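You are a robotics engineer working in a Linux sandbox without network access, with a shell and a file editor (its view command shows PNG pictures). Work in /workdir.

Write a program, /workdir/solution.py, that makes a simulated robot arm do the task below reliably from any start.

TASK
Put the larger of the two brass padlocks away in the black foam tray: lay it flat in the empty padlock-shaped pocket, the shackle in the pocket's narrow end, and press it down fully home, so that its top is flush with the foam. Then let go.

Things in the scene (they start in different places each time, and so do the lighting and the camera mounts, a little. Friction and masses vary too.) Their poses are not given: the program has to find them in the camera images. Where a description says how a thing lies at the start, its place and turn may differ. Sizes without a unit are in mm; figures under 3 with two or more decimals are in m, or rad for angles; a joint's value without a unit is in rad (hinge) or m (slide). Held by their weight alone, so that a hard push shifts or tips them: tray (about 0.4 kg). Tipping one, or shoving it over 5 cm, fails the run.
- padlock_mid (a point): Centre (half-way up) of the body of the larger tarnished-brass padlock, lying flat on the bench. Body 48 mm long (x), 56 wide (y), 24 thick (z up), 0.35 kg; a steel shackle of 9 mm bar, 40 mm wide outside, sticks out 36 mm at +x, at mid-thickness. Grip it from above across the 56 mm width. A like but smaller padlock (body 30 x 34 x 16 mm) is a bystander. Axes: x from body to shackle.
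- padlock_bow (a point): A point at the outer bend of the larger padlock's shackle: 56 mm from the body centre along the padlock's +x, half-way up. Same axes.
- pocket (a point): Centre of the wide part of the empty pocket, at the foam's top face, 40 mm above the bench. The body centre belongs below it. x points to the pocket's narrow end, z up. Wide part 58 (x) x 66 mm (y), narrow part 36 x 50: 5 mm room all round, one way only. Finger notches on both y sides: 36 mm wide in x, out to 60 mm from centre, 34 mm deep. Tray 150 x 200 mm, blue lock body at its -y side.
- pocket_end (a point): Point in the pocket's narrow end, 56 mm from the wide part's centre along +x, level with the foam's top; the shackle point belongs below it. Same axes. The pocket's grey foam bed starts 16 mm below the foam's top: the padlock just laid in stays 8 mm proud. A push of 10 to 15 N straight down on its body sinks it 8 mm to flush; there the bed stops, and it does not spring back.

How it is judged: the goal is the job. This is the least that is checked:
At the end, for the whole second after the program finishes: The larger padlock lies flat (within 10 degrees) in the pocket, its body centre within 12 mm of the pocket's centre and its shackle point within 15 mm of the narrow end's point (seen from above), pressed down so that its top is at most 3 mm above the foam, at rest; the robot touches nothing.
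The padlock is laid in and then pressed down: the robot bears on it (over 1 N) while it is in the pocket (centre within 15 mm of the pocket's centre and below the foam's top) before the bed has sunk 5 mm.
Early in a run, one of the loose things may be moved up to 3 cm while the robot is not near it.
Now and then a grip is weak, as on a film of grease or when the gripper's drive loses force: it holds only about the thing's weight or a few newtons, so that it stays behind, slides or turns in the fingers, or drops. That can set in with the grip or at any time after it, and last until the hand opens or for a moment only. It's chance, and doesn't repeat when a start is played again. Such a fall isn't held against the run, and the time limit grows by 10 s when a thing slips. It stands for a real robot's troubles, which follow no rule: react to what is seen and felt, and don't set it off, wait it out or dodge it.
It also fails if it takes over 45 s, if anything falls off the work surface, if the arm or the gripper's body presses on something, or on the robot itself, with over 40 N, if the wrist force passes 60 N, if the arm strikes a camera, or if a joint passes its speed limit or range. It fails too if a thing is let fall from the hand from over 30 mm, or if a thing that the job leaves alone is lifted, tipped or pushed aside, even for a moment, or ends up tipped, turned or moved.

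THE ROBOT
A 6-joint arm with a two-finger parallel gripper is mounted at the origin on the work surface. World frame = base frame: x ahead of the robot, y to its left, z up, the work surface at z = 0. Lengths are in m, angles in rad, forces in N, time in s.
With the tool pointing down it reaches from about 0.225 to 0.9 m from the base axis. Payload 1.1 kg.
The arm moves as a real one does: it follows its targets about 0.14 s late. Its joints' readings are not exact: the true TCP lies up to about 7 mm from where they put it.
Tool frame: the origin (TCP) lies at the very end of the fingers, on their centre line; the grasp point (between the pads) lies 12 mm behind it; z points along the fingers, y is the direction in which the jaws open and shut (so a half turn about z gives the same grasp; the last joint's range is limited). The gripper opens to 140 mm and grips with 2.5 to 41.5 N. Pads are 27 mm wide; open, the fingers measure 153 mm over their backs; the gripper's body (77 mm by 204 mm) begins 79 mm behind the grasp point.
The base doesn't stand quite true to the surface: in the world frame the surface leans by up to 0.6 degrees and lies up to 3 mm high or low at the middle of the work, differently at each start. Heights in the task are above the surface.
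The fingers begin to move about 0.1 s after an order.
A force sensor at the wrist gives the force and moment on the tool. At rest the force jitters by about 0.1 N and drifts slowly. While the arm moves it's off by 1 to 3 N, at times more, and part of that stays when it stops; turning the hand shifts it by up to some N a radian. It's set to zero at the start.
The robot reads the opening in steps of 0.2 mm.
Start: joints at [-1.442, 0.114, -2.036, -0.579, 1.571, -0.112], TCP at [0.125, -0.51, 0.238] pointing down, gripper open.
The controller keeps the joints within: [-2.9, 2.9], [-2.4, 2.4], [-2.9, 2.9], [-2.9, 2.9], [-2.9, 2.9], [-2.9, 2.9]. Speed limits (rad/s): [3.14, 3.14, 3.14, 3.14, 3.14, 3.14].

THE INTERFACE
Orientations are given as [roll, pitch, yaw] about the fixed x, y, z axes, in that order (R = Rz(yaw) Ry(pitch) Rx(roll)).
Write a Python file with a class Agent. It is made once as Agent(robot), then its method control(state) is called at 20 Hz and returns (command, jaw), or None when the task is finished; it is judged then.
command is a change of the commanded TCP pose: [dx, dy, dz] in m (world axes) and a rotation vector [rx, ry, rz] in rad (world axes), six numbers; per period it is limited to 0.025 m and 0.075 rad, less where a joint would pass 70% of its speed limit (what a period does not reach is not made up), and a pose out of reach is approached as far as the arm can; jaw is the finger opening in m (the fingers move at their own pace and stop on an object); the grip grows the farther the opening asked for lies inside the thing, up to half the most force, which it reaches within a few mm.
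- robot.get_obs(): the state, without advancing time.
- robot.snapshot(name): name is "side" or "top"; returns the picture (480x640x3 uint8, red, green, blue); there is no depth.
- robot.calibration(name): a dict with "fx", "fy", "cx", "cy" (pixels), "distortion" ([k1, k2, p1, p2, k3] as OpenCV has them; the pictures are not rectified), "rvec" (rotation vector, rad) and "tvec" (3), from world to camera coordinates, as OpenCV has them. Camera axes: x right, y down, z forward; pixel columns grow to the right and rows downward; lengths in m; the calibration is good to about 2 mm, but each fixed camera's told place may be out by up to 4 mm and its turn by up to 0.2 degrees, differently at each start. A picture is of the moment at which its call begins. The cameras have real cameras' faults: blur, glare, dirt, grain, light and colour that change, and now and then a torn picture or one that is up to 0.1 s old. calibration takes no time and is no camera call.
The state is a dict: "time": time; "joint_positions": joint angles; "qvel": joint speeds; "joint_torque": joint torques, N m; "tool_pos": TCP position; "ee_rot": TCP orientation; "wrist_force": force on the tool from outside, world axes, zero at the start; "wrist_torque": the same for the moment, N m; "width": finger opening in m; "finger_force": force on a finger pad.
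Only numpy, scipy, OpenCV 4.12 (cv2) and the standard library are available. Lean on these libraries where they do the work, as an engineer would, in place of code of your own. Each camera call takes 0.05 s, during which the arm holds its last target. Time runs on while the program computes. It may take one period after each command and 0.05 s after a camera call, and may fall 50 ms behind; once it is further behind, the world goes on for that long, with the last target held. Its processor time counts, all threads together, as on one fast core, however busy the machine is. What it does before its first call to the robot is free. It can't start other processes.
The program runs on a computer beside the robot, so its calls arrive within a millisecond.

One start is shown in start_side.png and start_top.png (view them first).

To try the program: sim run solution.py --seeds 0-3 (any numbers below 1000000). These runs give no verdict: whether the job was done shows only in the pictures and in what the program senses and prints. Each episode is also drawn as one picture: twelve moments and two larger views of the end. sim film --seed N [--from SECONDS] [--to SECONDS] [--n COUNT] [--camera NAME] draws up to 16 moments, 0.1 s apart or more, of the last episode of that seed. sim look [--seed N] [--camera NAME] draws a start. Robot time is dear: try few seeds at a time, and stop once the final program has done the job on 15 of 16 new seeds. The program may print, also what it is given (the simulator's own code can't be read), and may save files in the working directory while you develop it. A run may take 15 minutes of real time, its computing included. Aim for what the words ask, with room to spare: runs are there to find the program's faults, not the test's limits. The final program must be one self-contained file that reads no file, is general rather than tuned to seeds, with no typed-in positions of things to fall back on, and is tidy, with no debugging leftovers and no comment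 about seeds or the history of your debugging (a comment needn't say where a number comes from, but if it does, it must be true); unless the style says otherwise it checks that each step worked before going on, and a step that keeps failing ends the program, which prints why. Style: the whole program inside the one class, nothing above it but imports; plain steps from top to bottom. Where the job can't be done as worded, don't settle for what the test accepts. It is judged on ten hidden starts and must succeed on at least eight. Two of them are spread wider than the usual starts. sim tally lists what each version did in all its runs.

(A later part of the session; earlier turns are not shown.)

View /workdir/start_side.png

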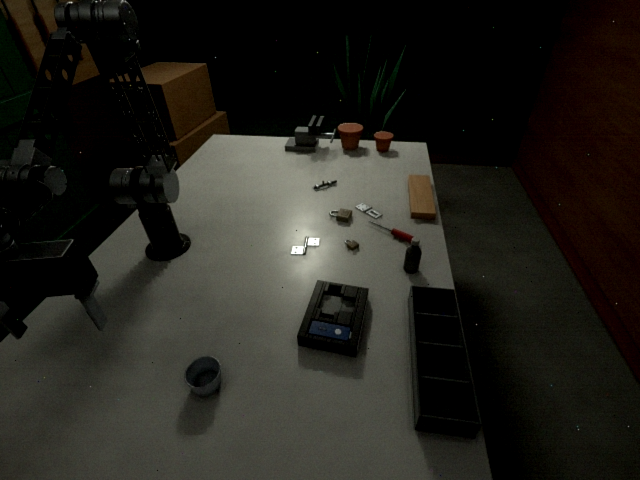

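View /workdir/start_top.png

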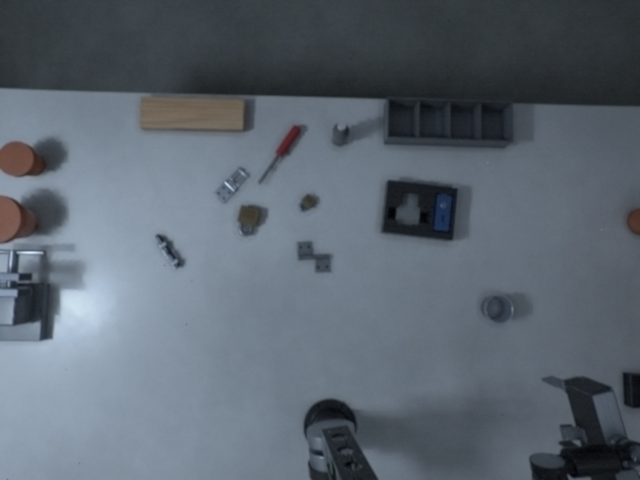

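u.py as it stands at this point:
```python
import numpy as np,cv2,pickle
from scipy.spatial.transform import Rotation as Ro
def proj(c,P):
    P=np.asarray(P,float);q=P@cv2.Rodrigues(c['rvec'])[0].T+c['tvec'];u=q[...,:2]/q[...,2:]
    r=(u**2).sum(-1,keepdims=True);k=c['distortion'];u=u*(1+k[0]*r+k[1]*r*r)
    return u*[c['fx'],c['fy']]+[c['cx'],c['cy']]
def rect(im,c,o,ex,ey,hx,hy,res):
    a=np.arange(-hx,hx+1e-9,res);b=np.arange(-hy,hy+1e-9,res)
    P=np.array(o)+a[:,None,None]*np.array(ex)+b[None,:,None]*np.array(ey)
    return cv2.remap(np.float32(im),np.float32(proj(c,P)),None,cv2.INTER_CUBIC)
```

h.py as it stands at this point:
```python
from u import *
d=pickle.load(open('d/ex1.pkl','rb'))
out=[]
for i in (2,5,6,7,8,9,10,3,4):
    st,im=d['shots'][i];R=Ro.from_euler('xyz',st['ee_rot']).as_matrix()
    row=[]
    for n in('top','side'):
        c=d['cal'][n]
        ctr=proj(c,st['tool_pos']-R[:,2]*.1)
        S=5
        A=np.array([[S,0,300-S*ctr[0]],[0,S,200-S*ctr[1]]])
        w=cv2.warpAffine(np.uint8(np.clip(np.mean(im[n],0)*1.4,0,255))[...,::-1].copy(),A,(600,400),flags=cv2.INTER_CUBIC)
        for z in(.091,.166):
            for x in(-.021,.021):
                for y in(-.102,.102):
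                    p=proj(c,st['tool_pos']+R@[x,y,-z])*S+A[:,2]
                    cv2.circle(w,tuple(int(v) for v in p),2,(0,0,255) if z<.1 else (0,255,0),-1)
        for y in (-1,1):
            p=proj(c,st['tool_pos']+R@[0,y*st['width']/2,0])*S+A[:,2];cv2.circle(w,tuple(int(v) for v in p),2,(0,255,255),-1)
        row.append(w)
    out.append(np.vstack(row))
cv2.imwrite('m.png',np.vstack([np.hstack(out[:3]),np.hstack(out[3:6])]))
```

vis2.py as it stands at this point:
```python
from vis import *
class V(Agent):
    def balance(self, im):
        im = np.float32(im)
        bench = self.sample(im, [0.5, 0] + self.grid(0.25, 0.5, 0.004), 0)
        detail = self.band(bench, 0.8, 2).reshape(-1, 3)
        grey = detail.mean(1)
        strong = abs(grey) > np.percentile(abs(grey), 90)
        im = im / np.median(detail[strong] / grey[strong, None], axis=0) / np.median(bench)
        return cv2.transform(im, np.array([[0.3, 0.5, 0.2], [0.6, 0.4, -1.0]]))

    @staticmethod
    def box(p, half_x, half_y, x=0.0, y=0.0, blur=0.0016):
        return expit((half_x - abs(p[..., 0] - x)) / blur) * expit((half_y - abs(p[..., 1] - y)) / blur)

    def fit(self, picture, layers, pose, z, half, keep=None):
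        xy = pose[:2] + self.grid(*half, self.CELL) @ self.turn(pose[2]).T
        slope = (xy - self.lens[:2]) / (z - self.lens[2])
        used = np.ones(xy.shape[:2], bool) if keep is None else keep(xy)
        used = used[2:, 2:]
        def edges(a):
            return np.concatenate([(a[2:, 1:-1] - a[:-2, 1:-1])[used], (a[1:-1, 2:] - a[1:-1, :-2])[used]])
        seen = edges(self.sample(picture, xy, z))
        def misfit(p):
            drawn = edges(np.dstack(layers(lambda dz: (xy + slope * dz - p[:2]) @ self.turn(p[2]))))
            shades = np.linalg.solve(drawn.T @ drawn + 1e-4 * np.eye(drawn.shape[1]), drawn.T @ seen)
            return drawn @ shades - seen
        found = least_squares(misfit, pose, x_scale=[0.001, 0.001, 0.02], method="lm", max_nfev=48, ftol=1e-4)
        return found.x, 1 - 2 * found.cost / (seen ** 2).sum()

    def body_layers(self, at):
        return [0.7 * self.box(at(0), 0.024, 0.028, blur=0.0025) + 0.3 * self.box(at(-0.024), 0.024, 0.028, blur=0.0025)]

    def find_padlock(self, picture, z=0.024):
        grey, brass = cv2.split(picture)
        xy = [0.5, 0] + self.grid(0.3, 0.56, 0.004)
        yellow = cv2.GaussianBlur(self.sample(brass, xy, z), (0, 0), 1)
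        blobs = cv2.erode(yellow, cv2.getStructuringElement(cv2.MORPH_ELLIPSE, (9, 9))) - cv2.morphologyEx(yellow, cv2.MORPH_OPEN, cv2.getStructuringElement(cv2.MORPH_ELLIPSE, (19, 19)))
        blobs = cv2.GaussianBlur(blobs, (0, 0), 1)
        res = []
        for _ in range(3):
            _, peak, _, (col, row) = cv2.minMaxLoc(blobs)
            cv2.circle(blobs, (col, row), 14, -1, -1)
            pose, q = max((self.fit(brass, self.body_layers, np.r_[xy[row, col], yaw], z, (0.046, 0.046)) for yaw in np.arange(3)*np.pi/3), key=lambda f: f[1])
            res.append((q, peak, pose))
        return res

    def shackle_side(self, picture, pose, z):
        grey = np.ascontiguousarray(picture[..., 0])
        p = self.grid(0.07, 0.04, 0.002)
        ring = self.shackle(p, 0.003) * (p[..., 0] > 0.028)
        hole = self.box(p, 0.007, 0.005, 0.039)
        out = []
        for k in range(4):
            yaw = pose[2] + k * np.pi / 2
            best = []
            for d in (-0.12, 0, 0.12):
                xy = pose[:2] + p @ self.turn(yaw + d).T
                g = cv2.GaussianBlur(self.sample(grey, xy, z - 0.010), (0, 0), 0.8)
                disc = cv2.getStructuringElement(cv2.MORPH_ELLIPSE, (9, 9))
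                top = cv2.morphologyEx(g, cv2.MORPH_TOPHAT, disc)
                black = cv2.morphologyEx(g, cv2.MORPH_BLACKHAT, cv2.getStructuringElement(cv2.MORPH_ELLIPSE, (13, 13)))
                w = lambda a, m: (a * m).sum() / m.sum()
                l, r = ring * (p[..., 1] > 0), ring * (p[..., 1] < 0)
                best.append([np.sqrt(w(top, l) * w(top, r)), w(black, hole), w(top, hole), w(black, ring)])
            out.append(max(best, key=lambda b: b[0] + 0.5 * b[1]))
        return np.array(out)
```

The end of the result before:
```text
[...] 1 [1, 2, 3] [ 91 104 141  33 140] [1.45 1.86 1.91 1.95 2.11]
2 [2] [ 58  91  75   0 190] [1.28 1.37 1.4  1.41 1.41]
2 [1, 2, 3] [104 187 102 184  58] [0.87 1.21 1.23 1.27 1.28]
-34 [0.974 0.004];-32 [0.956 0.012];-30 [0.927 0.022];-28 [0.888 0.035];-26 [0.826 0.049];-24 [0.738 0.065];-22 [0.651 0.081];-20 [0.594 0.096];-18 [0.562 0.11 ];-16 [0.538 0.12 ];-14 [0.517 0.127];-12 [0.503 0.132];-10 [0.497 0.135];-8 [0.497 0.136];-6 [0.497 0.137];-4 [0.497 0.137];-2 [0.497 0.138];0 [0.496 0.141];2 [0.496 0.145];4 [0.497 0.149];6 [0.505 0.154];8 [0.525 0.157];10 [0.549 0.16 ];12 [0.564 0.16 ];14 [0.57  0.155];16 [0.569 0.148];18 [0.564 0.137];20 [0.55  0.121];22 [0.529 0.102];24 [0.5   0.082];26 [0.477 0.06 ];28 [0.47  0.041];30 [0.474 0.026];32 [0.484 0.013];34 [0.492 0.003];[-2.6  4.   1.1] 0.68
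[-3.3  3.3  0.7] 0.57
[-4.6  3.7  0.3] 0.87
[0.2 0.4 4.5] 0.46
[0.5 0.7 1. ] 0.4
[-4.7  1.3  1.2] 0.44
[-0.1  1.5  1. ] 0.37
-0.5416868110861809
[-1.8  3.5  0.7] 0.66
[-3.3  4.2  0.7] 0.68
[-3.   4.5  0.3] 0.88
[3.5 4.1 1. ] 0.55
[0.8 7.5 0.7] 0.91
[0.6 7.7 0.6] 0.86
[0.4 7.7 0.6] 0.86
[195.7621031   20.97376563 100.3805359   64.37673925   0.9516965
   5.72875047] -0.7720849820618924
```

```bash
cd /workdir; cat > h.py <<'E'
from u import *
d=pickle.load(open('d/ex1.pkl','rb'))
out=[]
for i,kind in ((4,'y'),(5,'y'),(9,'x'),(11,'x')):
    st,im=d['shots'][i];R=Ro.from_euler('xyz',st['ee_rot']).as_matrix();I=np.mean(im['side'],0)
    I=255*(I/255)**.55
    if kind=='y':
        w=rect(I,d['cal']['side'],st['tool_pos']+R@[-.021,0,-.1],R[:,2],R[:,1],.12,.12,.0003)
        w2=rect(I,d['cal']['side'],st['tool_pos']+R@[0,0,-.1],R[:,2],R[:,1],.12,.12,.0003); w[450:]=w2[450:]
    else:
        w=rect(I,d['cal']['side'],st['tool_pos']+R@[0,.102,-.1],R[:,2],R[:,0],.12,.12,.0003)
        w2=rect(I,d['cal']['side'],st['tool_pos']+R@[0,st['width']/2+.005,-.1],R[:,2],R[:,0],.12,.12,.0003); w[450:]=w2[450:]
    w=np.uint8(np.clip(w,0,255))[...,::-1].copy()
    for z in range(-10,220,10):
        y=int(400-(z-100)/.3);cv2.line(w,(0,y),(25,y),(0,0,255));cv2.line(w,(395,y),(405,y),(0,0,255));cv2.putText(w,str(z),(28,y+4),0,.4,(0,0,255))
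    for x in range(-110,120,10):cv2.line(w,(int(400+x/.3),230),(int(400+x/.3),240),(0,255,0))
    out.append(w)
cv2.imwrite('m.png',np.vstack([np.hstack(out[:2]),np.hstack(out[2:])]))
E
python3 h.py
```

View /workdir/m.png

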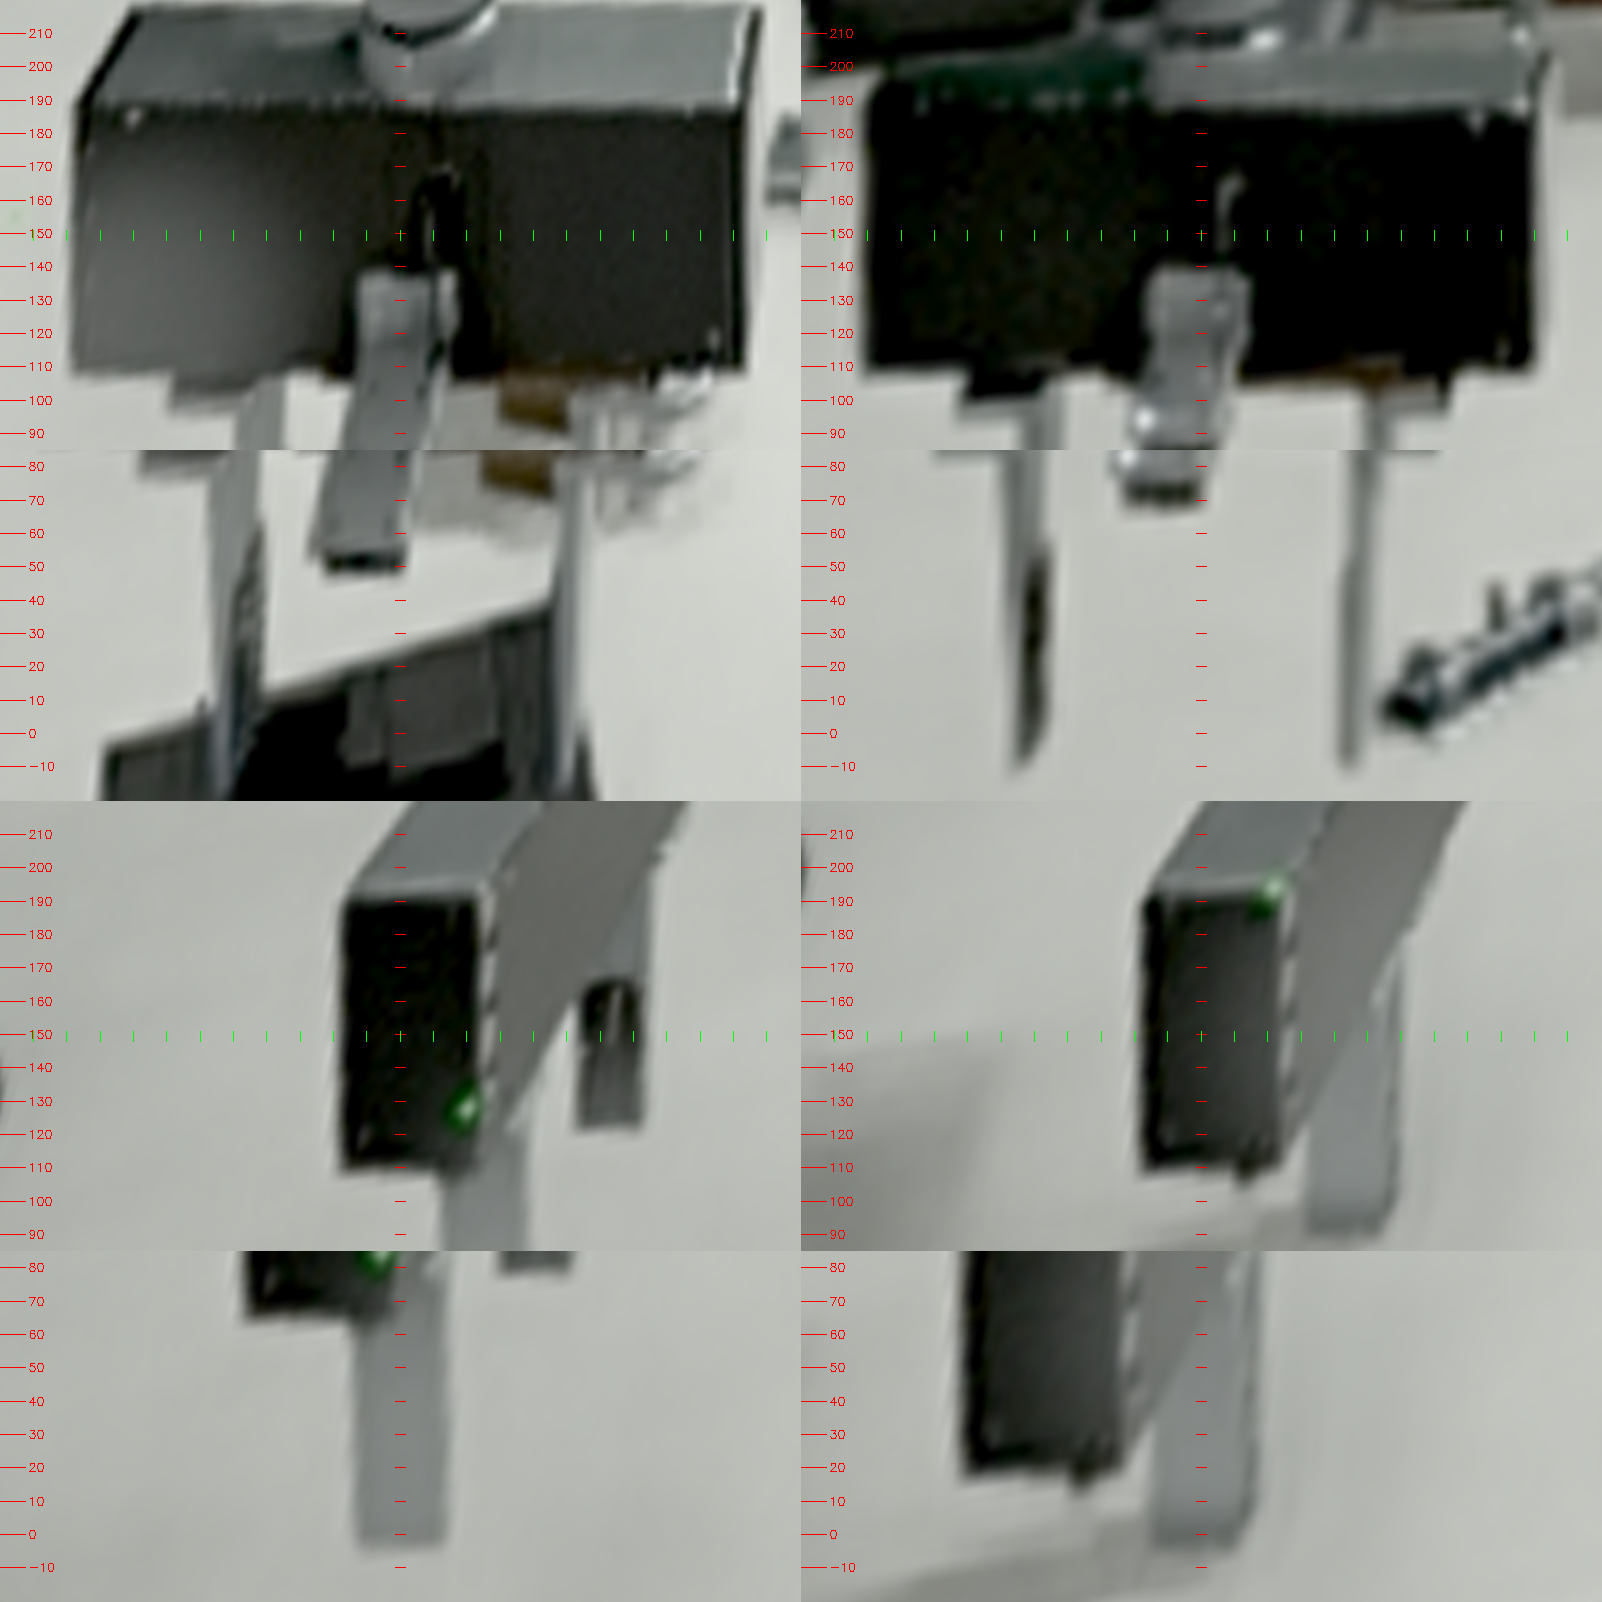

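```bash
cd /workdir; cat > solution.py <<'E'
import cv2
import numpy as np
from scipy.optimize import least_squares
from scipy.spatial.transform import Rotation
from scipy.special import expit


class Agent:
    """Lays the larger padlock in its foam pocket and presses it flush.

    The steps are generators that yield one command per control period. A pose on the
    bench is (x, y, yaw) as the top camera sees it; a hand pose is (x, y, z, yaw) as the
    arm reads it. The offset between the two is measured beside each target.
    """

    PERIOD = 0.05
    TRIES = 4

    LOCK_WIDTH = 0.056
    LOCK_THICK = 0.024
    FOAM_TOP = 0.040
    BED_TOP = 0.024
    TRAY_CENTRE = (0.018, -0.032)   # from the pocket, in the pocket's axes
    BLUE_CENTRE = (0.018, -0.095)   # the blue lock body, likewise

    HOUSING_TOP = 0.192             # top of the gripper's body above the fingertips
    SENSOR_HEIGHT = 0.21            # force sensor above the fingertips
    WRIST_RANGE = 2.84              # the last joint's range, less a margin
    JAW_OPEN = 0.078
    JAW_GRIP = 0.040
    TIP_GAP = 0.003                 # fingertips above the padlock's underside
    GRIP_AHEAD = 0.001              # grip a little towards the shackle, for balance
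    TRAVEL_HEIGHT = 0.078
    STAND_OFF = 0.15                # the hand waits this far from what it looks at
    FEEL_SPEED = 0.013
    PRESS_FORCE = 20.0

    def __init__(self, robot):
        self.robot = robot
        self.camera = robot.calibration("top")
        self.to_camera = cv2.Rodrigues(np.asarray(self.camera["rvec"], float))[0]
        self.lens = -self.to_camera.T @ self.camera["tvec"]
        self.state = robot.get_obs()
        self.aim = self.hand_pose()     # where the commands so far have sent the hand
        self.jaw = self.JAW_OPEN
        self.bench = 0.0                # the arm's height reading at the bench, once felt
        self.offset = np.zeros(3)       # arm reading minus camera reading: x, y, yaw
        self.steps = self.job()

    def control(self, state):
        self.state = state
        try:
            return next(self.steps, None)
        except RuntimeError as reason:
            print("Stopped:", reason)
            return None

    # ---------------------------------------------------------------- the job

    def job(self):
        padlock, _ = self.find_things(self.photograph())
        jammed = False
        for _ in range(self.TRIES):
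            padlock, pocket = yield from self.look_at(padlock)
            if jammed or not self.lies_in(padlock, pocket):
                jammed = False
                grip = yield from self.pick_up(padlock, pocket)
                if grip is None:
                    continue
                yield from self.lay_in(pocket, *grip)
                padlock, pocket = yield from self.look_at(self.seen_from_hand())
                if not self.lies_in(padlock, pocket):
                    print("The padlock is not in the pocket.")
                    continue
            if (yield from self.press_home(padlock, pocket)):
                print("The padlock is in its pocket, flush with the foam.")
                return
            jammed = True
        raise RuntimeError(f"the padlock is still not home after {self.TRIES} tries")

    def look_at(self, target):
        """Stand beside the target and find the padlock, the pocket and the hand itself."""
        for _ in range(self.TRIES):
            yield from self.stand_off(target, 0.0)
            picture = self.photograph()
            try:
                padlock, pocket = self.find_things(picture)
            except RuntimeError as reason:
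                print(f"Looking again with the arm drawn back: {reason}.")
                yield from self.draw_back()
                target, _ = self.find_things(self.photograph())
                continue
            if np.linalg.norm(padlock[:2] - target[:2]) < 0.06 and self.find_hand(picture):
                return padlock, pocket
            target = padlock
        raise RuntimeError("no good view of the padlock and the hand together")

    def pick_up(self, padlock, pocket):
        """Returns the hand's yaw relative to the pocket for laying in, or None if the grip failed."""
        on_tray = self.over_tray(padlock, pocket)
        wrist, half_turns = self.choose_grip(padlock, pocket)
        x, y, _ = self.for_arm(padlock, self.GRIP_AHEAD)
        yaw = np.arctan2(y, x) - self.side_angle(x, y) - wrist
        self.jaw = self.JAW_OPEN
        yield from self.move(x, y, self.bench + self.TRAVEL_HEIGHT, yaw)
        yield from self.settle()

        # Feel for the surface beside the padlock, starting above the padlock's top.
        floor = self.bench + (self.FOAM_TOP if on_tray else 0.0)
        yield from self.move_to_height(floor + self.LOCK_THICK + 0.004)
        touch = yield from self.feel_down(self.bench + (self.BED_TOP if on_tray else -0.02))
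        if not on_tray:
            if touch is None or touch[0] > floor + 0.015:
                print("The fingers did not reach the bench beside the padlock.")
                yield from self.rise()
                return None
            self.bench = touch[0]
        yield from self.move_to_height(self.state["tool_pos"][2] + self.TIP_GAP)

        yield from self.set_jaw(self.JAW_GRIP)
        if self.holding():
            yield from self.rise()
        if not self.holding():
            print("The padlock is not in the grip.")
            yield from self.set_jaw(self.JAW_OPEN)
            yield from self.rise()
            return None
        return (half_turns,)

    def lay_in(self, pocket, half_turns):
        """Carry the padlock to the pocket, lower it onto the bed and let go."""
        yield from self.stand_off(pocket, half_turns * self.WRIST_RANGE, carrying=True)
        if not self.holding():
            print("The padlock slipped out on the way.")
            self.jaw = self.JAW_OPEN
            return
        picture = self.photograph()
        pocket = self.find_pocket(picture)
        self.find_hand(picture)
        x, y, yaw = self.for_arm(pocket, self.GRIP_AHEAD)
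        yaw = self.nearest(yaw + half_turns * np.pi, self.aim[3])
        yield from self.move(x, y, self.bench + self.TRAVEL_HEIGHT, yaw, carrying=True)
        yield from self.settle()

        # If it lands on the rim, the wrist's moment tells on which side: step away from there.
        rim = self.bench + self.TIP_GAP + self.FOAM_TOP
        spot, landings = np.array([x, y]), []
        while self.holding() and len(landings) < self.TRIES:
            yield from self.move(*spot, rim + 0.010, yaw, speed=0.08, carrying=True)
            yield from self.settle()
            touch = yield from self.feel_down(rim - 0.030)
            if touch is None or touch[0] < rim - 0.009:
                break
            height, lever = touch
            print("The padlock landed on the rim.")
            landings.append((height, *spot))
            spot = spot - 0.0045 * lever / np.linalg.norm(lever)
            yield from self.move_to_height(height + 0.004)
        else:
            if self.holding():
                height, *spot = min(landings)
                yield from self.move(*spot, self.aim[2], yaw)
                yield from self.feel_down(rim - 0.030)
        yield from self.set_jaw(self.JAW_OPEN)
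        yield from self.rise()

    def press_home(self, padlock, pocket):
        """Press on the body with shut fingertips, then feel the foam to check that they are level."""
        foam = self.bench + self.FOAM_TOP
        x, y, _ = self.for_arm(padlock, 0.003)
        yaw = self.nearest(pocket[2], self.aim[3])
        self.jaw = 0.0
        yield from self.move(x, y, foam + 0.032, yaw)
        yield from self.move_to_height(foam + 0.018)
        yield from self.set_jaw(0.0)
        pressed = yield from self.feel_down(foam - 0.012, self.PRESS_FORCE, speed=0.009)
        if pressed is None:
            print("There was nothing to press on.")
            yield from self.rise()
            return False

        yield from self.move_to_height(pressed[0] + 0.007)
        x, y, _ = self.for_arm(pocket, 0.045, -0.047)
        yield from self.move(x, y, self.aim[2], yaw)
        yield from self.settle()
        beside = yield from self.feel_down(pressed[0] - 0.012)
        yield from self.rise()
        if beside is None or pressed[0] - beside[0] > 0.0025:
            print("The padlock still stands proud of the foam.")
            return False
        return True

    # ---------------------------------------------------------------- geometry

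    @staticmethod
    def turn(angle):
        return np.array([[np.cos(angle), -np.sin(angle)], [np.sin(angle), np.cos(angle)]])

    @staticmethod
    def nearest(angle, to):
        """The angle, give or take whole turns, that lies nearest to another."""
        return to + (angle - to + np.pi) % (2 * np.pi) - np.pi

    @staticmethod
    def side_angle(x, y):
        """How far the first joint lags the tool's bearing, as the wrist is set off to one side."""
        return np.arcsin(0.058 / np.hypot(x, y))

    def hand_pose(self):
        joints = self.state["joint_positions"]
        return np.r_[self.state["tool_pos"], self.nearest(self.state["ee_rot"][2], joints[0] - joints[5])]

    def for_arm(self, pose, ahead=0.0, left=0.0):
        """A point given in the axes of a pose seen by the camera, as the arm would read it."""
        xy = pose[:2] + self.turn(pose[2]) @ [ahead, left]
        return np.r_[xy, pose[2]] + self.offset

    def seen_from_hand(self):
        return self.aim[[0, 1, 3]] - self.offset

    def lies_in(self, padlock, pocket):
        off = (padlock[:2] - pocket[:2]) @ self.turn(pocket[2])
        return abs(off).max() < 0.0075 and abs(self.nearest(padlock[2] - pocket[2], 0)) < 0.2

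    def over_tray(self, padlock, pocket):
        off = (padlock[:2] - pocket[:2]) @ self.turn(pocket[2]) - self.TRAY_CENTRE
        return bool((abs(off) < [0.085, 0.110]).all())

    def choose_grip(self, padlock, pocket):
        """The last joint's angle for the grip, and the half turns between hand and padlock.

        Either way round must fit the joint's range at the pocket. At the padlock it may fall
        a little short, as the closing jaws turn the padlock the rest of the way.
        """
        def wrist_angle(pose, flip):
            x, y, yaw = self.for_arm(pose)
            return self.nearest(np.arctan2(y, x) - self.side_angle(x, y) - yaw - flip * np.pi, 0)

        options = []
        for flip in (0, 1):
            start, end = wrist_angle(padlock, flip), wrist_angle(pocket, flip)
            if abs(end) < self.WRIST_RANGE:
                wrist = np.clip(start, -self.WRIST_RANGE, self.WRIST_RANGE)
                cost = 100 * abs(start - wrist) + abs(wrist) + abs(end - wrist)
                options.append((cost, wrist, flip * np.sign(end)))
        return min(options)[1:]

    # ---------------------------------------------------------------- motion

    def step(self, pose):
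        """One period towards a hand pose."""
        change, self.aim = pose - self.aim, pose
        yield np.r_[change[:3], 0.0, 0.0, change[3]], self.jaw

    def move(self, x, y, z, yaw, speed=0.35, carrying=False):
        """Move along an arc about the base; when carrying, stop if the padlock is lost."""
        def polar(pose):
            return np.r_[np.hypot(*pose[:2]), np.arctan2(pose[1], pose[0]), pose[2:]]

        goal = np.array([x, y, z, yaw])
        start = polar(self.aim)
        way = polar(goal) - start
        cruise = max(np.linalg.norm(goal[:3] - self.aim[:3]) / speed, abs(way[3]) / 1.4,
                     abs(way[3] - way[1]) / 1.9, self.PERIOD)
        ramp = np.hanning(int(np.clip(cruise / self.PERIOD, 2, 7)) + 2)[1:-1]
        pace = np.convolve(np.ones(int(np.ceil(cruise / self.PERIOD))), ramp)
        for share in np.cumsum(pace) / pace.sum():
            if carrying and not self.holding():
                return
            radius, bearing, height, heading = start + share * way
            yield from self.step(np.array([radius * np.cos(bearing), radius * np.sin(bearing), height, heading]))

    def move_to_height(self, z, speed=0.15):
        yield from self.move(*self.aim[:2], z, self.aim[3], speed)

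    def rise(self):
        yield from self.move_to_height(self.bench + self.TRAVEL_HEIGHT)

    def wait(self, periods):
        for _ in range(periods):
            yield from self.step(self.aim)

    def settle(self):
        """Let the arm catch up, then make up what it is still short of the aim."""
        yield from self.wait(6)
        goal, self.aim = self.aim, self.hand_pose()
        if np.linalg.norm(goal - self.aim) > 0.004:
            yield from self.move(*goal)
            yield from self.wait(4)
        else:
            yield from self.step(goal)

    def stand_off(self, target, wrist, carrying=False):
        """Wait between the base and the target, where the camera sees both hand and target."""
        bearing = np.arctan2(target[1], target[0])
        radius = max(np.hypot(*target[:2]) - self.STAND_OFF, 0.25)
        x, y = radius * np.cos(bearing), radius * np.sin(bearing)
        yaw = bearing - self.side_angle(x, y) - wrist
        yield from self.move(x, y, self.bench + self.TRAVEL_HEIGHT, yaw, carrying=carrying)
        yield from self.settle()

    def draw_back(self):
        """Swing the arm out of the camera's view of the work."""
        yield from self.move_to_height(0.16)
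        yield from self.move(0.1, -0.3, 0.16, -1.3)
        yield from self.settle()

    def set_jaw(self, opening):
        self.jaw = opening
        yield from self.wait(4)
        for _ in range(40):
            width = self.state["width"]
            yield from self.wait(2)
            if abs(self.state["width"] - width) < 0.0005:
                return

    def holding(self):
        return abs(self.state["width"] - self.LOCK_WIDTH) < 0.005

    def wrench(self):
        return np.r_[self.state["wrist_force"], self.state["wrist_torque"]]

    def feel_down(self, lowest, force=3.0, speed=FEEL_SPEED):
        """Go down until something pushes back, and stop there unloaded.

        Returns the height and the level offset of the contact from the tool's axis,
        or None if nothing was met.
        """
        yield from self.wait(3)
        free = self.wrench()
        while self.aim[2] > lowest:
            yield from self.step(self.aim - [0, 0, speed * self.PERIOD, 0])
            fx, fy, fz, mx, my, _ = self.wrench() - free
            if fz > force:
                height = self.state["tool_pos"][2]
                yield from self.step(self.aim + [0, 0, 0.2 * speed, 0])
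                return height, np.array([-my - self.SENSOR_HEIGHT * fx, mx - self.SENSOR_HEIGHT * fy]) / fz
        return None

    # ---------------------------------------------------------------- vision

    def photograph(self):
        """Brightness and yellowness from the top camera: the median of three pictures."""
        a, b, c = (self.robot.snapshot("top") for _ in range(3))
        return self.develop(np.maximum(np.minimum(a, b), np.minimum(np.maximum(a, b), c)))

    def develop(self, image):
        """White is taken from the edges, which are mostly colourless and not tinted by glare."""
        image = np.float32(image)
        bench = self.sample(image, [0.5, 0] + self.grid(0.25, 0.5, 0.004), 0.0)
        detail = (cv2.GaussianBlur(bench, (0, 0), 0.8) - cv2.GaussianBlur(bench, (0, 0), 2)).reshape(-1, 3)
        grey = detail.mean(1)
        strong = abs(grey) > np.percentile(abs(grey), 90)
        white = np.median(detail[strong] / grey[strong, None], axis=0) * np.median(bench)
        return cv2.split(cv2.transform(image, np.array([[0.3, 0.5, 0.2], [0.6, 0.4, -1.0]]) / white))

    def find_things(self, picture):
        pocket = self.find_pocket(picture)
        return self.find_padlock(picture, pocket), pocket

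    def find_pocket(self, picture):
        """The blue lock body gives the tray's place roughly, the tray's outline exactly."""
        grey, yellow = picture

        def blue(at):
            return [self.box(at(0), 0.052, 0.022, blur=0.0025)]

        def tray(at):
            foam = self.box(at(0), 0.075, 0.100, self.TRAY_CENTRE)
            return [foam, np.maximum(foam, self.box(at(-self.FOAM_TOP), 0.075, 0.100, self.TRAY_CENTRE)),
                    self.box(at(0), 0.056, 0.026, self.BLUE_CENTRE), self.box(at(0), 0.052, 0.022, self.BLUE_CENTRE)]

        spot = self.blobs(-yellow, self.FOAM_TOP, 1)[0]
        lock, _ = self.best_fit(yellow, blue, [np.r_[spot, yaw] for yaw in (-1, 0, 1)], self.FOAM_TOP, (0.066, 0.05))
        starts = [np.r_[lock[:2] - self.turn(yaw) @ self.BLUE_CENTRE, yaw] for yaw in (lock[2], lock[2] + np.pi)]
        pocket, quality = self.best_fit(grey, tray, starts, self.FOAM_TOP, (0.104, 0.146))
        self.note("tray", quality, pocket, starts[0])
        if quality < 0.2:
            raise RuntimeError("the tray is not to be seen")
        return pocket

    def find_padlock(self, picture, pocket):
        """The body is the brass patch of the right size; the shackle's legs show as stripes at one end."""
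        grey, yellow = picture

        def body(at):
            return [sum(share * self.box(at(dz), 0.024, 0.028, blur=0.0025)
                        for share, dz in ((0.7, 0), (0.3, -self.LOCK_THICK)))]

        top = self.LOCK_THICK
        starts = [np.r_[spot, yaw] for spot in self.blobs(yellow, top, 3) for yaw in (-1, 0, 1)]
        pose, quality = self.best_fit(yellow, body, starts, top, (0.046, 0.046))
        if quality < 0.4:
            raise RuntimeError("the padlock is not to be seen")

        def raised(z):
            return np.r_[self.lens[:2] + (pose[:2] - self.lens[:2]) * (self.lens[2] - z) / (self.lens[2] - top), pose[2]]

        if self.over_tray(raised(top + self.FOAM_TOP), pocket):
            sunk = np.linalg.norm(raised(top + self.BED_TOP)[:2] - pocket[:2]) < 0.015
            z = top + (self.BED_TOP if sunk else self.FOAM_TOP)
            pose, top = raised(z), z

        points = self.grid(0.07, 0.04, 0.002)
        legs = [self.box(points, 0.010, 0.007, (0.041, y)) for y in (-0.011, 0.011)]

        def stripes(yaw):
            patch = self.sample(grey, pose[:2] + points @ self.turn(yaw).T, top - self.LOCK_THICK / 2)
            across = abs(cv2.Sobel(cv2.GaussianBlur(patch, (0, 0), 1), -1, 2, 0))
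            return np.prod([(across * leg).sum() for leg in legs])

        pose[2] = max(pose[2], pose[2] + np.pi, key=stripes)
        self.note("lock", quality, pose, stripes(pose[2]) / stripes(pose[2] + np.pi))
        return pose

    def find_hand(self, picture):
        """Measure the offset between arm and camera on the two ends of the gripper's body."""
        state = self.robot.get_obs()
        tool = Rotation.from_euler("xyz", state["ee_rot"]).as_matrix()
        centre = state["tool_pos"] - self.HOUSING_TOP * tool[:, 2]
        told = np.r_[centre[:2], state["ee_rot"][2]]

        def housing(at):
            lid = self.box(at(0), 0.021, 0.096)
            chamfer = np.maximum(lid, self.box(at(-0.005), 0.021, 0.101))
            walls = np.maximum(chamfer, self.box(at(-0.075), 0.021, 0.101)) - chamfer
            ends = expit((abs(at(0)[..., 1]) - 0.101) / 0.0016)
            return [lid, chamfer, self.box(at(0), 0.020, 0.096), walls * ends, walls * (1 - ends)]

        def clear_of_wrist(xy):
            along_hand = (xy - told[:2]) @ self.turn(told[2])
            along_arm = (xy - told[:2]) @ self.turn(state["joint_positions"][0])
            return (abs(along_hand[..., 1]) > 0.05) & ((along_arm[..., 0] > 0) | (abs(along_arm[..., 1]) > 0.05))

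        starts = [told + [dx, dy, 0] for dx, dy in self.grid(0.010, 0.010, 0.0025).reshape(-1, 2) @ self.turn(told[2]).T]
        seen, quality = self.best_fit(picture[0], housing, starts, centre[2] - self.bench, (0.046, 0.134),
                                      clear_of_wrist, refine=3)
        self.note("hand", quality, told - seen)
        if quality < 0.3:
            return False
        self.offset = told - seen
        return True

    def note(self, *a):
        pass

    def blobs(self, channel, z, count):
        """The strongest patches within reach that are wider than 36 and narrower than 76 mm."""
        xy = [0.5, 0] + self.grid(0.32, 0.56, 0.004)
        image = cv2.GaussianBlur(self.sample(channel, xy, z), (0, 0), 1)
        small, large = (cv2.getStructuringElement(cv2.MORPH_ELLIPSE, (n, n)) for n in (9, 19))
        score = cv2.GaussianBlur(cv2.erode(image, small) - cv2.morphologyEx(image, cv2.MORPH_OPEN, large), (0, 0), 1)
        score[np.linalg.norm(xy, axis=2) > 0.85] = -1
        spots = []
        for _ in range(count):
            col, row = cv2.minMaxLoc(score)[3]
            spots.append(xy[row, col])
            cv2.circle(score, (col, row), 14, -1, -1)
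        return spots

    def best_fit(self, channel, model, starts, z, half_size, visible=None, refine=None):
        """Fit a model's edges to the picture's; returns the pose and the share of the edges explained.

        The model draws layers, each of free shade, from at(dz): where the picture's points lie,
        in the model's axes, on the plane dz above z.
        """
        def problem(start):
            xy = start[:2] + self.grid(*half_size, 0.002) @ self.turn(start[2]).T
            slope = (xy - self.lens[:2]) / (z - self.lens[2])
            used = (visible(xy) if visible else np.ones(xy.shape[:2], bool))[1:-1, 1:-1]

            def edges(a):
                return np.concatenate([(a[2:, 1:-1] - a[:-2, 1:-1])[used], (a[1:-1, 2:] - a[1:-1, :-2])[used]])

            seen = edges(self.sample(channel, xy, z))
            seen = seen / (np.linalg.norm(seen) + 1e-9)

            def misfit(pose):
                drawn = edges(np.dstack(model(lambda dz: (xy + slope * dz - pose[:2]) @ self.turn(pose[2]))))
                shades = np.linalg.solve(drawn.T @ drawn + 1e-4 * np.eye(drawn.shape[1]), drawn.T @ seen)
                return drawn @ shades - seen

            return misfit

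        if refine:
            misfit = problem(np.mean(starts, axis=0))
            starts = sorted(starts, key=lambda start: np.linalg.norm(misfit(start)))[:refine]
        fits = [least_squares(problem(start), start, x_scale=[0.001, 0.001, 0.02], method="lm", max_nfev=40, ftol=1e-3)
                for start in starts]
        best = min(fits, key=lambda fit: fit.cost)
        return best.x, 1 - 2 * best.cost

    def sample(self, image, xy, z):
        """The image's values at world points on the level plane at height z."""
        camera = self.camera
        points = np.dstack([xy, np.full(xy.shape[:2], z)]) @ self.to_camera.T + camera["tvec"]
        rays = points[..., :2] / points[..., 2:]
        r2 = (rays ** 2).sum(-1, keepdims=True)
        k1, k2, _, _, k3 = camera["distortion"]
        pixels = rays * (1 + r2 * (k1 + r2 * (k2 + r2 * k3))) * [camera["fx"], camera["fy"]] + [camera["cx"], camera["cy"]]
        return cv2.remap(image, np.float32(pixels), None, cv2.INTER_CUBIC, borderMode=cv2.BORDER_REPLICATE)

    @staticmethod
    def grid(half_x, half_y, cell):
        nx, ny = round(half_x / cell), round(half_y / cell)
        return np.moveaxis(np.mgrid[-nx:nx + 1, -ny:ny + 1], 0, -1) * cell

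    @staticmethod
    def box(points, half_x, half_y, centre=(0.0, 0.0), blur=0.0016):
        """A rectangle with edges as soft as the camera shows them."""
        return (expit((half_x - abs(points[..., 0] - centre[0])) / blur)
                * expit((half_y - abs(points[..., 1] - centre[1])) / blur))
E
cat > off.py <<'E'
from u import *
import solution,time
cv2.setNumThreads(1)
class Rb:
    def __init__(s,cal,st):s.cal=cal;s.st=st
    def calibration(s,n):return s.cal
    def get_obs(s):return s.st
class A(solution.Agent):
    def note(s,*a):s.notes[a[0]]=a[1:]
def mk(cal,st):
    a=A(Rb(cal,st));a.notes={};return a
d=pickle.load(open('d/ex1.pkl','rb'))
if __name__=='__main__':
    for i in range(1,12):
        st,im=d['shots'][i];x,y=st['tool_pos'][:2]
        print('side',np.hypot(x,y)*np.sin(np.arctan2(y,x)-st['joint_positions'][0]),end=' ')
        a=mk(d['cal']['top'],st);a.bench=.004;t=time.time();a.find_hand(a.develop(im['top'][0]));print(round(a.notes['hand'][0],2),(a.notes['hand'][1]*[1e3,1e3,57]).round(1),round(time.time()-t,2))
    ims,R=pickle.load(open('d/R.pkl','rb'));T=pickle.load(open('d/T.pkl','rb'));D=[];t=time.time()
    for i,im in enumerate(ims):
        l,p=a.find_things(a.develop(im));n=a.notes
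        e=(p-n['tray'][2])*[1e3,1e3,57];e[:2]=e[:2]@a.turn(p[2]);D.append(e)
        dl=l-T[i];dl[2]=a.nearest(dl[2],0);dl*=[1e3,1e3,57]
        if n['tray'][0]<.4 or abs(e).max()>2.5 or abs(dl).max()>1.5 or n['lock'][2]<3:print(i,round(n['tray'][0],2),e.round(1),round(n['lock'][0],2),dl.round(1),round(n['lock'][2],1))
    print(np.median(D,0),np.std(D,0),(time.time()-t)/210)
E
OMP_NUM_THREADS=1 python3 off.py
```

```text
side 0.05881516725471549 0.33 [-1.2 -7.3 -0.2] 0.3
side 0.058814201689147985 0.3 [-1.6 -8.   0.4] 0.2
side 0.15852405262083116 0.26 [-7.6 -5.6 -0.6] 0.21
side 0.05905417384119459 0.71 [-0.7 -8.2 -1.5] 0.28
side 0.05898812107110456 0.68 [ 1.6 -5.6 -0.7] 0.21
side 0.058518532814088475 0.68 [ 3.5 -6.5 -0.7] 0.19
side 0.0583197792629248 0.77 [ 2.5 -6.5 -0.5] 0.19
side 0.0582989874766467 0.94 [ 1.4 -6.7 -0.7] 0.21
side 0.05879756480874178 0.88 [ 0.4 -5.7 -0.7] 0.21
side 0.058796674511026895 0.84 [ 0.8 -6.1 -0.7] 0.24
side 0.05878301232800851 0.85 [ 0.9 -6.1 -0.6] 0.23
Traceback (most recent call last):
  File "/workdir/off.py", line 20, in <module>
    l,p=a.find_things(a.develop(im));n=a.notes
        ~~~~~~~~~~~~~^^^^^^^^^^^^^^^
  File "/workdir/solution.py", line 358, in find_things
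    pocket = self.find_pocket(picture)
  File "/workdir/solution.py", line 379, in find_pocket
    raise RuntimeError("the tray is not to be seen")
RuntimeError: the tray is not to be seen
```

```bash
cd /workdir; sed -i 's/0.058 \/ np.hypot/0.059 \/ np.hypot/' solution.py; python3 - <<'E'
s=open('off.py').read()
s=s.replace("        l,p=a.find_things(a.develop(im));n=a.notes","        n=a.notes\n        try:l,p=a.find_things(a.develop(im))\n        except RuntimeError as e:print(i,e,n['tray']);continue").replace("range(1,12)","range(11,12)")
open('off.py','w').write(s)
E
OMP_NUM_THREADS=1 python3 off.py
```

```text
side 0.05878301232800851 0.85 [ 0.9 -6.1 -0.6] 0.3
16 the tray is not to be seen (np.float64(0.016960991594704766), array([0.79934205, 0.31131148, 0.01353441]), array([0.80057706, 0.31304676, 0.00354362]))
33 0.65 [ 2.2  0.7 -0.1] 0.78 [ 0.  -0.  -0.2] 3.0
39 the tray is not to be seen (np.float64(0.09592821858291933), array([ 0.54121221, -0.08420946, -0.33768739]), array([ 0.54090975, -0.08377934, -0.33271897]))
66 0.52 [-3.3 -0.   1.7] 0.68 [-0.  -0.  -0.9] 109.0
67 the tray is not to be seen (np.float64(0.07330526872115362), array([ 0.85410348,  0.318225  , -0.55596341]), array([ 0.85394638,  0.31808656, -0.55462076]))
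77 0.53 [-2.9 -0.6  0.2] 0.63 [-0.  -0.  -0.2] 178.6
84 0.61 [ 3.2  0.8 -1. ] 0.76 [ 0.   0.  -1.1] 50.4
91 0.72 [-0.1  0.2  0.1] 0.75 [-0.  -0.   0.4] 2.2
94 the tray is not to be seen (np.float64(0.08139071416554888), array([ 0.57143715, -0.04887033,  0.02389503]), array([ 0.57125828, -0.04950984,  0.03549835]))
102 the tray is not to be seen (np.float64(0.06900132833126682), array([ 0.45646773, -0.30966743,  0.16778724]), array([ 0.45695572, -0.31015807,  0.1611351 ]))
105 the tray is not to be seen (np.float64(0.055351574130420356), array([ 0.45830889, -0.26320416, -0.21990874]), array([ 0.45800822, -0.26343475, -0.21588813]))
107 the tray is not to be seen (np.float64(0.08030408017085644), array([ 0.34056849, -0.27053296,  0.07528028]), array([ 0.34076721, -0.2703478 ,  0.0716935 ]))
127 the tray is not to be seen (np.float64(0.09577899855729732), array([ 0.53136305, -0.2637029 , -0.0822899 ]), array([ 0.530885  , -0.26421978, -0.07477753]))
137 0.59 [ 3.8  0.2 -1.4] 0.81 [-0.  -0.   0.4] 181.6
141 0.54 [ 3.6  0.1 -1.4] 0.68 [ 0.1 -0.1 -0. ] 3.0
149 the tray is not to be seen (np.float64(0.12403729837004318), array([0.84722178, 0.13449629, 3.18094297]), array([ 0.79965137,  0.32449283, -0.00441337]))
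158 0.39 [-2.6 -1.4  0.9] 0.75 [0.  0.  0.2] 273.4
174 0.54 [ 0.4  1.  -0.8] 0.65 [0.2 0.  2. ] 6.3
184 the tray is not to be seen (np.float64(0.11912573503734558), array([ 0.5292893 , -0.37828973,  0.36453783]), array([ 0.52808122, -0.37840701,  0.37565799]))
193 the tray is not to be seen (np.float64(0.08383000232878546), array([ 0.58755559, -0.15475423, -0.22057112]), array([ 0.5874575 , -0.15501065, -0.21903481]))
[0.01751341 0.15530396 0.28268317] [1.2667251  0.53755137 0.47610025] 0.3812989518755958
```

```bash
cd /workdir; python3 - <<'E'
s=open('solution.py').read()
s=s.replace('''        spot = self.blobs(-yellow, self.FOAM_TOP, 1)[0]
        lock, _ = self.best_fit(yellow, blue, [np.r_[spot, yaw] for yaw in (-1, 0, 1)], self.FOAM_TOP, (0.066, 0.05))
''','''        starts = [np.r_[spot, yaw] for spot in self.blobs(-yellow, self.FOAM_TOP, 1, 5) for yaw in np.arange(8) * np.pi / 8]
        lock, _ = self.best_fit(yellow, blue, starts, self.FOAM_TOP, (0.074, 0.05), refine=3)
''')
s=s.replace('''self.blobs(yellow, top, 3)''','''self.blobs(yellow, top, 9, 1)''')
s=s.replace('''    def blobs(self, channel, z, count):
        """The strongest patches within reach that are wider than 36 and narrower than 76 mm."""''','''    def blobs(self, channel, z, core, smooth):
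        """The three strongest patches within reach, wider than the core and narrower than 19 cells of 4 mm."""''')
s=s.replace("for n in (9, 19))","for n in (core, 19))").replace('''large), (0, 0), 1)''','''large), (0, 0), smooth)''').replace("for _ in range(count):","for _ in range(3):")
s=s.replace('''            misfit = problem(np.mean(starts, axis=0))
            starts = sorted(starts, key=lambda start: np.linalg.norm(misfit(start)))[:refine]''','''            starts = sorted(starts, key=lambda start: np.linalg.norm(problem(start)(start)))[:refine]''')
open('solution.py','w').write(s)
E
OMP_NUM_THREADS=1 python3 off.py
```

```text
side 0.05878301232800851 0.85 [ 0.9 -6.1 -0.6] 0.27
0 0.58 [-35.  190.8 179.2] 0.81 [ 0.  -0.  -0.2] 14.8
4 0.63 [-33.5 190.5 179.7] 0.78 [-0.   0.   0.1] 400.3
6 0.54 [-36.3 190.7 179.3] 0.77 [ 0.  -0.   0.3] 11.0
8 0.65 [-34.5 190.5 179.9] 0.74 [ 0.   0.  -0.4] 32.2
12 0.58 [-32.7 189.6 179.9] 0.77 [-0.  -0.   0.4] 393.3
22 0.66 [-33.5 190.5 179.6] 0.76 [ 0.  -0.  -0.4] 61.9
23 0.51 [-34.  190.4 179.5] 0.73 [-0.   0.   0.5] 582.3
25 0.72 [-34.9 190.8 179.7] 0.73 [0.  0.  0.4] 267.6
31 0.57 [-35.2 188.7 179.7] 0.79 [-0.  -0.  -0.3] 418.5
33 0.65 [1.  0.7 0.1] 0.78 [ 0.  -0.  -0.2] 3.0
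39 0.61 [-35.1 189.4 179.1] 0.81 [0.  0.  0.1] 984.4
40 0.5 [-35.4 189.6 179.9] 0.76 [-0.  -0.1 -0. ] 1778.3
41 0.6 [-33.3 190.4 179.9] 0.81 [-0.   0.   0.2] 362.2
43 0.63 [-33.2 190.  180.1] 0.78 [-0.  -0.   0.3] 274.6
44 0.61 [-35.2 190.7 180.1] 0.77 [ 0.   0.  -0.1] 150.7
45 0.61 [-35.3 190.6 179.4] 0.77 [-0.   0.  -0.3] 444.9
54 0.63 [-34.4 189.9 179.2] 0.78 [-0.   0.  -0.3] 22.5
56 0.61 [-33.3 190.7 180.1] 0.75 [ 0.  -0.  -0.4] 1964.9
59 0.63 [-34.2 189.7 179.5] 0.8 [-0.  -0.  -0.4] 309.9
64 0.53 [-34.3 191.4 180.4] 0.74 [-0.   0.   0.5] 43.4
66 0.52 [-34.7 190.6 180.1] 0.68 [-0.  -0.  -0.9] 109.0
67 0.64 [-34.6 190.4 179.5] 0.81 [ 0.  -0.   0.3] 76.6
71 0.6 [-33.1 190.5 179.7] 0.76 [-0.   0.   0.9] 223.9
75 0.62 [-34.5 191.  179.9] 0.83 [-0.   0.  -0.2] 11.3
79 0.69 [-34.8 190.9 179.7] 0.78 [-0.  -0.   0.2] 602.4
80 0.52 [-35.8 189.9 179.8] 0.77 [-0.   0.  -0.4] 34.8
83 0.6 [-34.  189.1 179.7] 0.79 [-0.  -0.  -0.4] 21.4
85 0.58 [-34.  190.7 180. ] 0.75 [ 0.1 -0.1 -0.3] 4.4
87 0.64 [-34.1 190.6 179.8] 0.69 [-0.  -0.  -0.3] 230.1
91 0.72 [-0.3  0.2  0.2] 0.75 [-0.  -0.   0.4] 2.2
92 0.54 [-39.  192.2 179.1] 0.79 [ 0.   0.  -0.1] 228.3
93 0.66 [-33.  190.3 180.1] 0.76 [ 0.  -0.  -0.6] 295.4
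98 0.67 [-33.9 190.8 180.2] 0.69 [ 0.  -0.  -0.5] 13.8
99 0.66 [-34.6 189.8 179.7] 0.79 [-0.  -0.   0.3] 176.6
100 0.67 [-34.7 189.4 179.8] 0.74 [ 0.  -0.  -0.7] 253.7
103 0.59 [-33.6 190.6 179.7] 0.79 [-0.   0.  -0.3] 14.6
104 0.65 [-35.4 190.2 179.3] 0.76 [ 0.  -0.1  0. ] 25.0
109 0.51 [-34.7 190.7 180.1] 0.81 [ 0.   0.  -0.2] 365.3
113 0.56 [-36.3 191.  179.6] 0.7 [ 0.  -0.   0.1] 716.4
124 0.69 [-34.9 190.6 179.3] 0.82 [-0.  -0.  -0.3] 151.0
125 0.51 [-34.1 191.5 180.4] 0.77 [-0.  -0.1  0. ] 219.8
128 0.62 [-34.8 189.9 179.4] 0.81 [-0.  -0.  -0.2] 207.2
134 0.66 [-35.  190.8 179.3] 0.78 [ 0.   0.  -0.2] 533.4
135 0.66 [-32.9 190.5 180.3] 0.8 [-0.  -0.   0.4] 1812.8
141 0.54 [0.5 0.2 0.1] 0.68 [ 0.1 -0.1 -0. ] 3.0
142 0.6 [-31.7 190.3 180.1] 0.78 [0.  0.  0.3] 227.4
145 0.61 [-33.2 190.7 180. ] 0.73 [-0.   0.  -0.2] 44.6
149 0.61 [-34.9 190.7 179.7] 0.77 [-0.   0.  -0.1] 5.4
150 0.64 [-34.3 191.4 180. ] 0.8 [-0.  -0.   0.2] 487.0
151 0.64 [-33.8 190.7 179.6] 0.51 [-0.   0.  -0.1] 218.2
154 0.63 [-35.1 190.  179.4] 0.78 [ 0.  -0.   0.5] 64.0
158 0.39 [-35.4 189.2 180. ] 0.75 [0.  0.  0.2] 273.4
160 0.72 [-34.2 190.8 179.8] 0.8 [ 0.  -0.  -0.3] 22.3
161 0.55 [-34.6 190.4 179.8] 0.84 [ 0.  -0.   0.2] 407.6
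164 0.49 [-33.2 189.2 180. ] 0.69 [ 0.  -0.   0.3] 426.1
166 0.69 [-33.9 190.3 179.6] 0.78 [ 0.  -0.  -0.4] 521.4
167 0.51 [-32.1 188.1 180. ] 0.7 [-0.1 -0.   0.5] 223.9
170 0.66 [-34.9 190.8 179.9] 0.77 [ 0.  -0.  -0.4] 16.7
174 0.54 [-0.8  0.5 -0.2] 0.65 [0.2 0.  2. ] 6.3
175 0.64 [-34.6 189.7 179.8] 0.79 [-0.   0.  -0.3] 24.2
177 0.61 [-35.5 189.9 179.7] 0.78 [-0.1 -0.  -0.1] 422.0
179 0.62 [-34.1 189.9 179.6] 0.8 [-0.  -0.   0.1] 157.8
181 0.5 [-36.6 190.6 179.1] 0.77 [-0.   0.   0.4] 80.3
183 0.53 [-34.7 189.  179.7] 0.77 [-0.  -0.  -0.3] 24.1
185 0.55 [-34.  191.2 180.5] 0.6 [0.  0.  0.3] 755.9
190 0.63 [-33.7 190.  179.9] 0.76 [ 0.   0.  -1.1] 15.8
191 0.58 [-33.4 190.7 179.8] 0.75 [-0.   0.   0.2] 669.6
193 0.6 [-33.4 190.7 179.9] 0.8 [ 0.   0.  -0.3] 114.8
194 0.51 [-33.8 189.8 178.9] 0.75 [-0.  -0.   1.3] 2871.1
195 0.5 [ 2.9 -0.3 -0.5] 0.79 [ 0.  -0.   0.4] 1933.7
196 0.56 [-32.9 190.4 179.9] 0.8 [-0.  -0.   0.3] 559.9
201 0.6 [-34.1 190.2 179.6] 0.78 [-0.  -0.   0.3] 636.1
204 0.63 [-34.1 190.4 179.7] 0.81 [ 0.  -0.   0.2] 16.3
207 0.67 [-32.9 190.6 180.5] 0.79 [-0.   0.  -0.4] 65.0
208 0.67 [-32.6 190.6 180.2] 0.78 [-0.  -0.  -0.1] 36.2
209 0.66 [-34.1 189.9 179.6] 0.54 [-0.   0.  -0.7] 676.8
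[-0.7644313   0.52335342  0.33398619] [16.27702442 89.92874805 85.00104792] 0.36109778881072996
```

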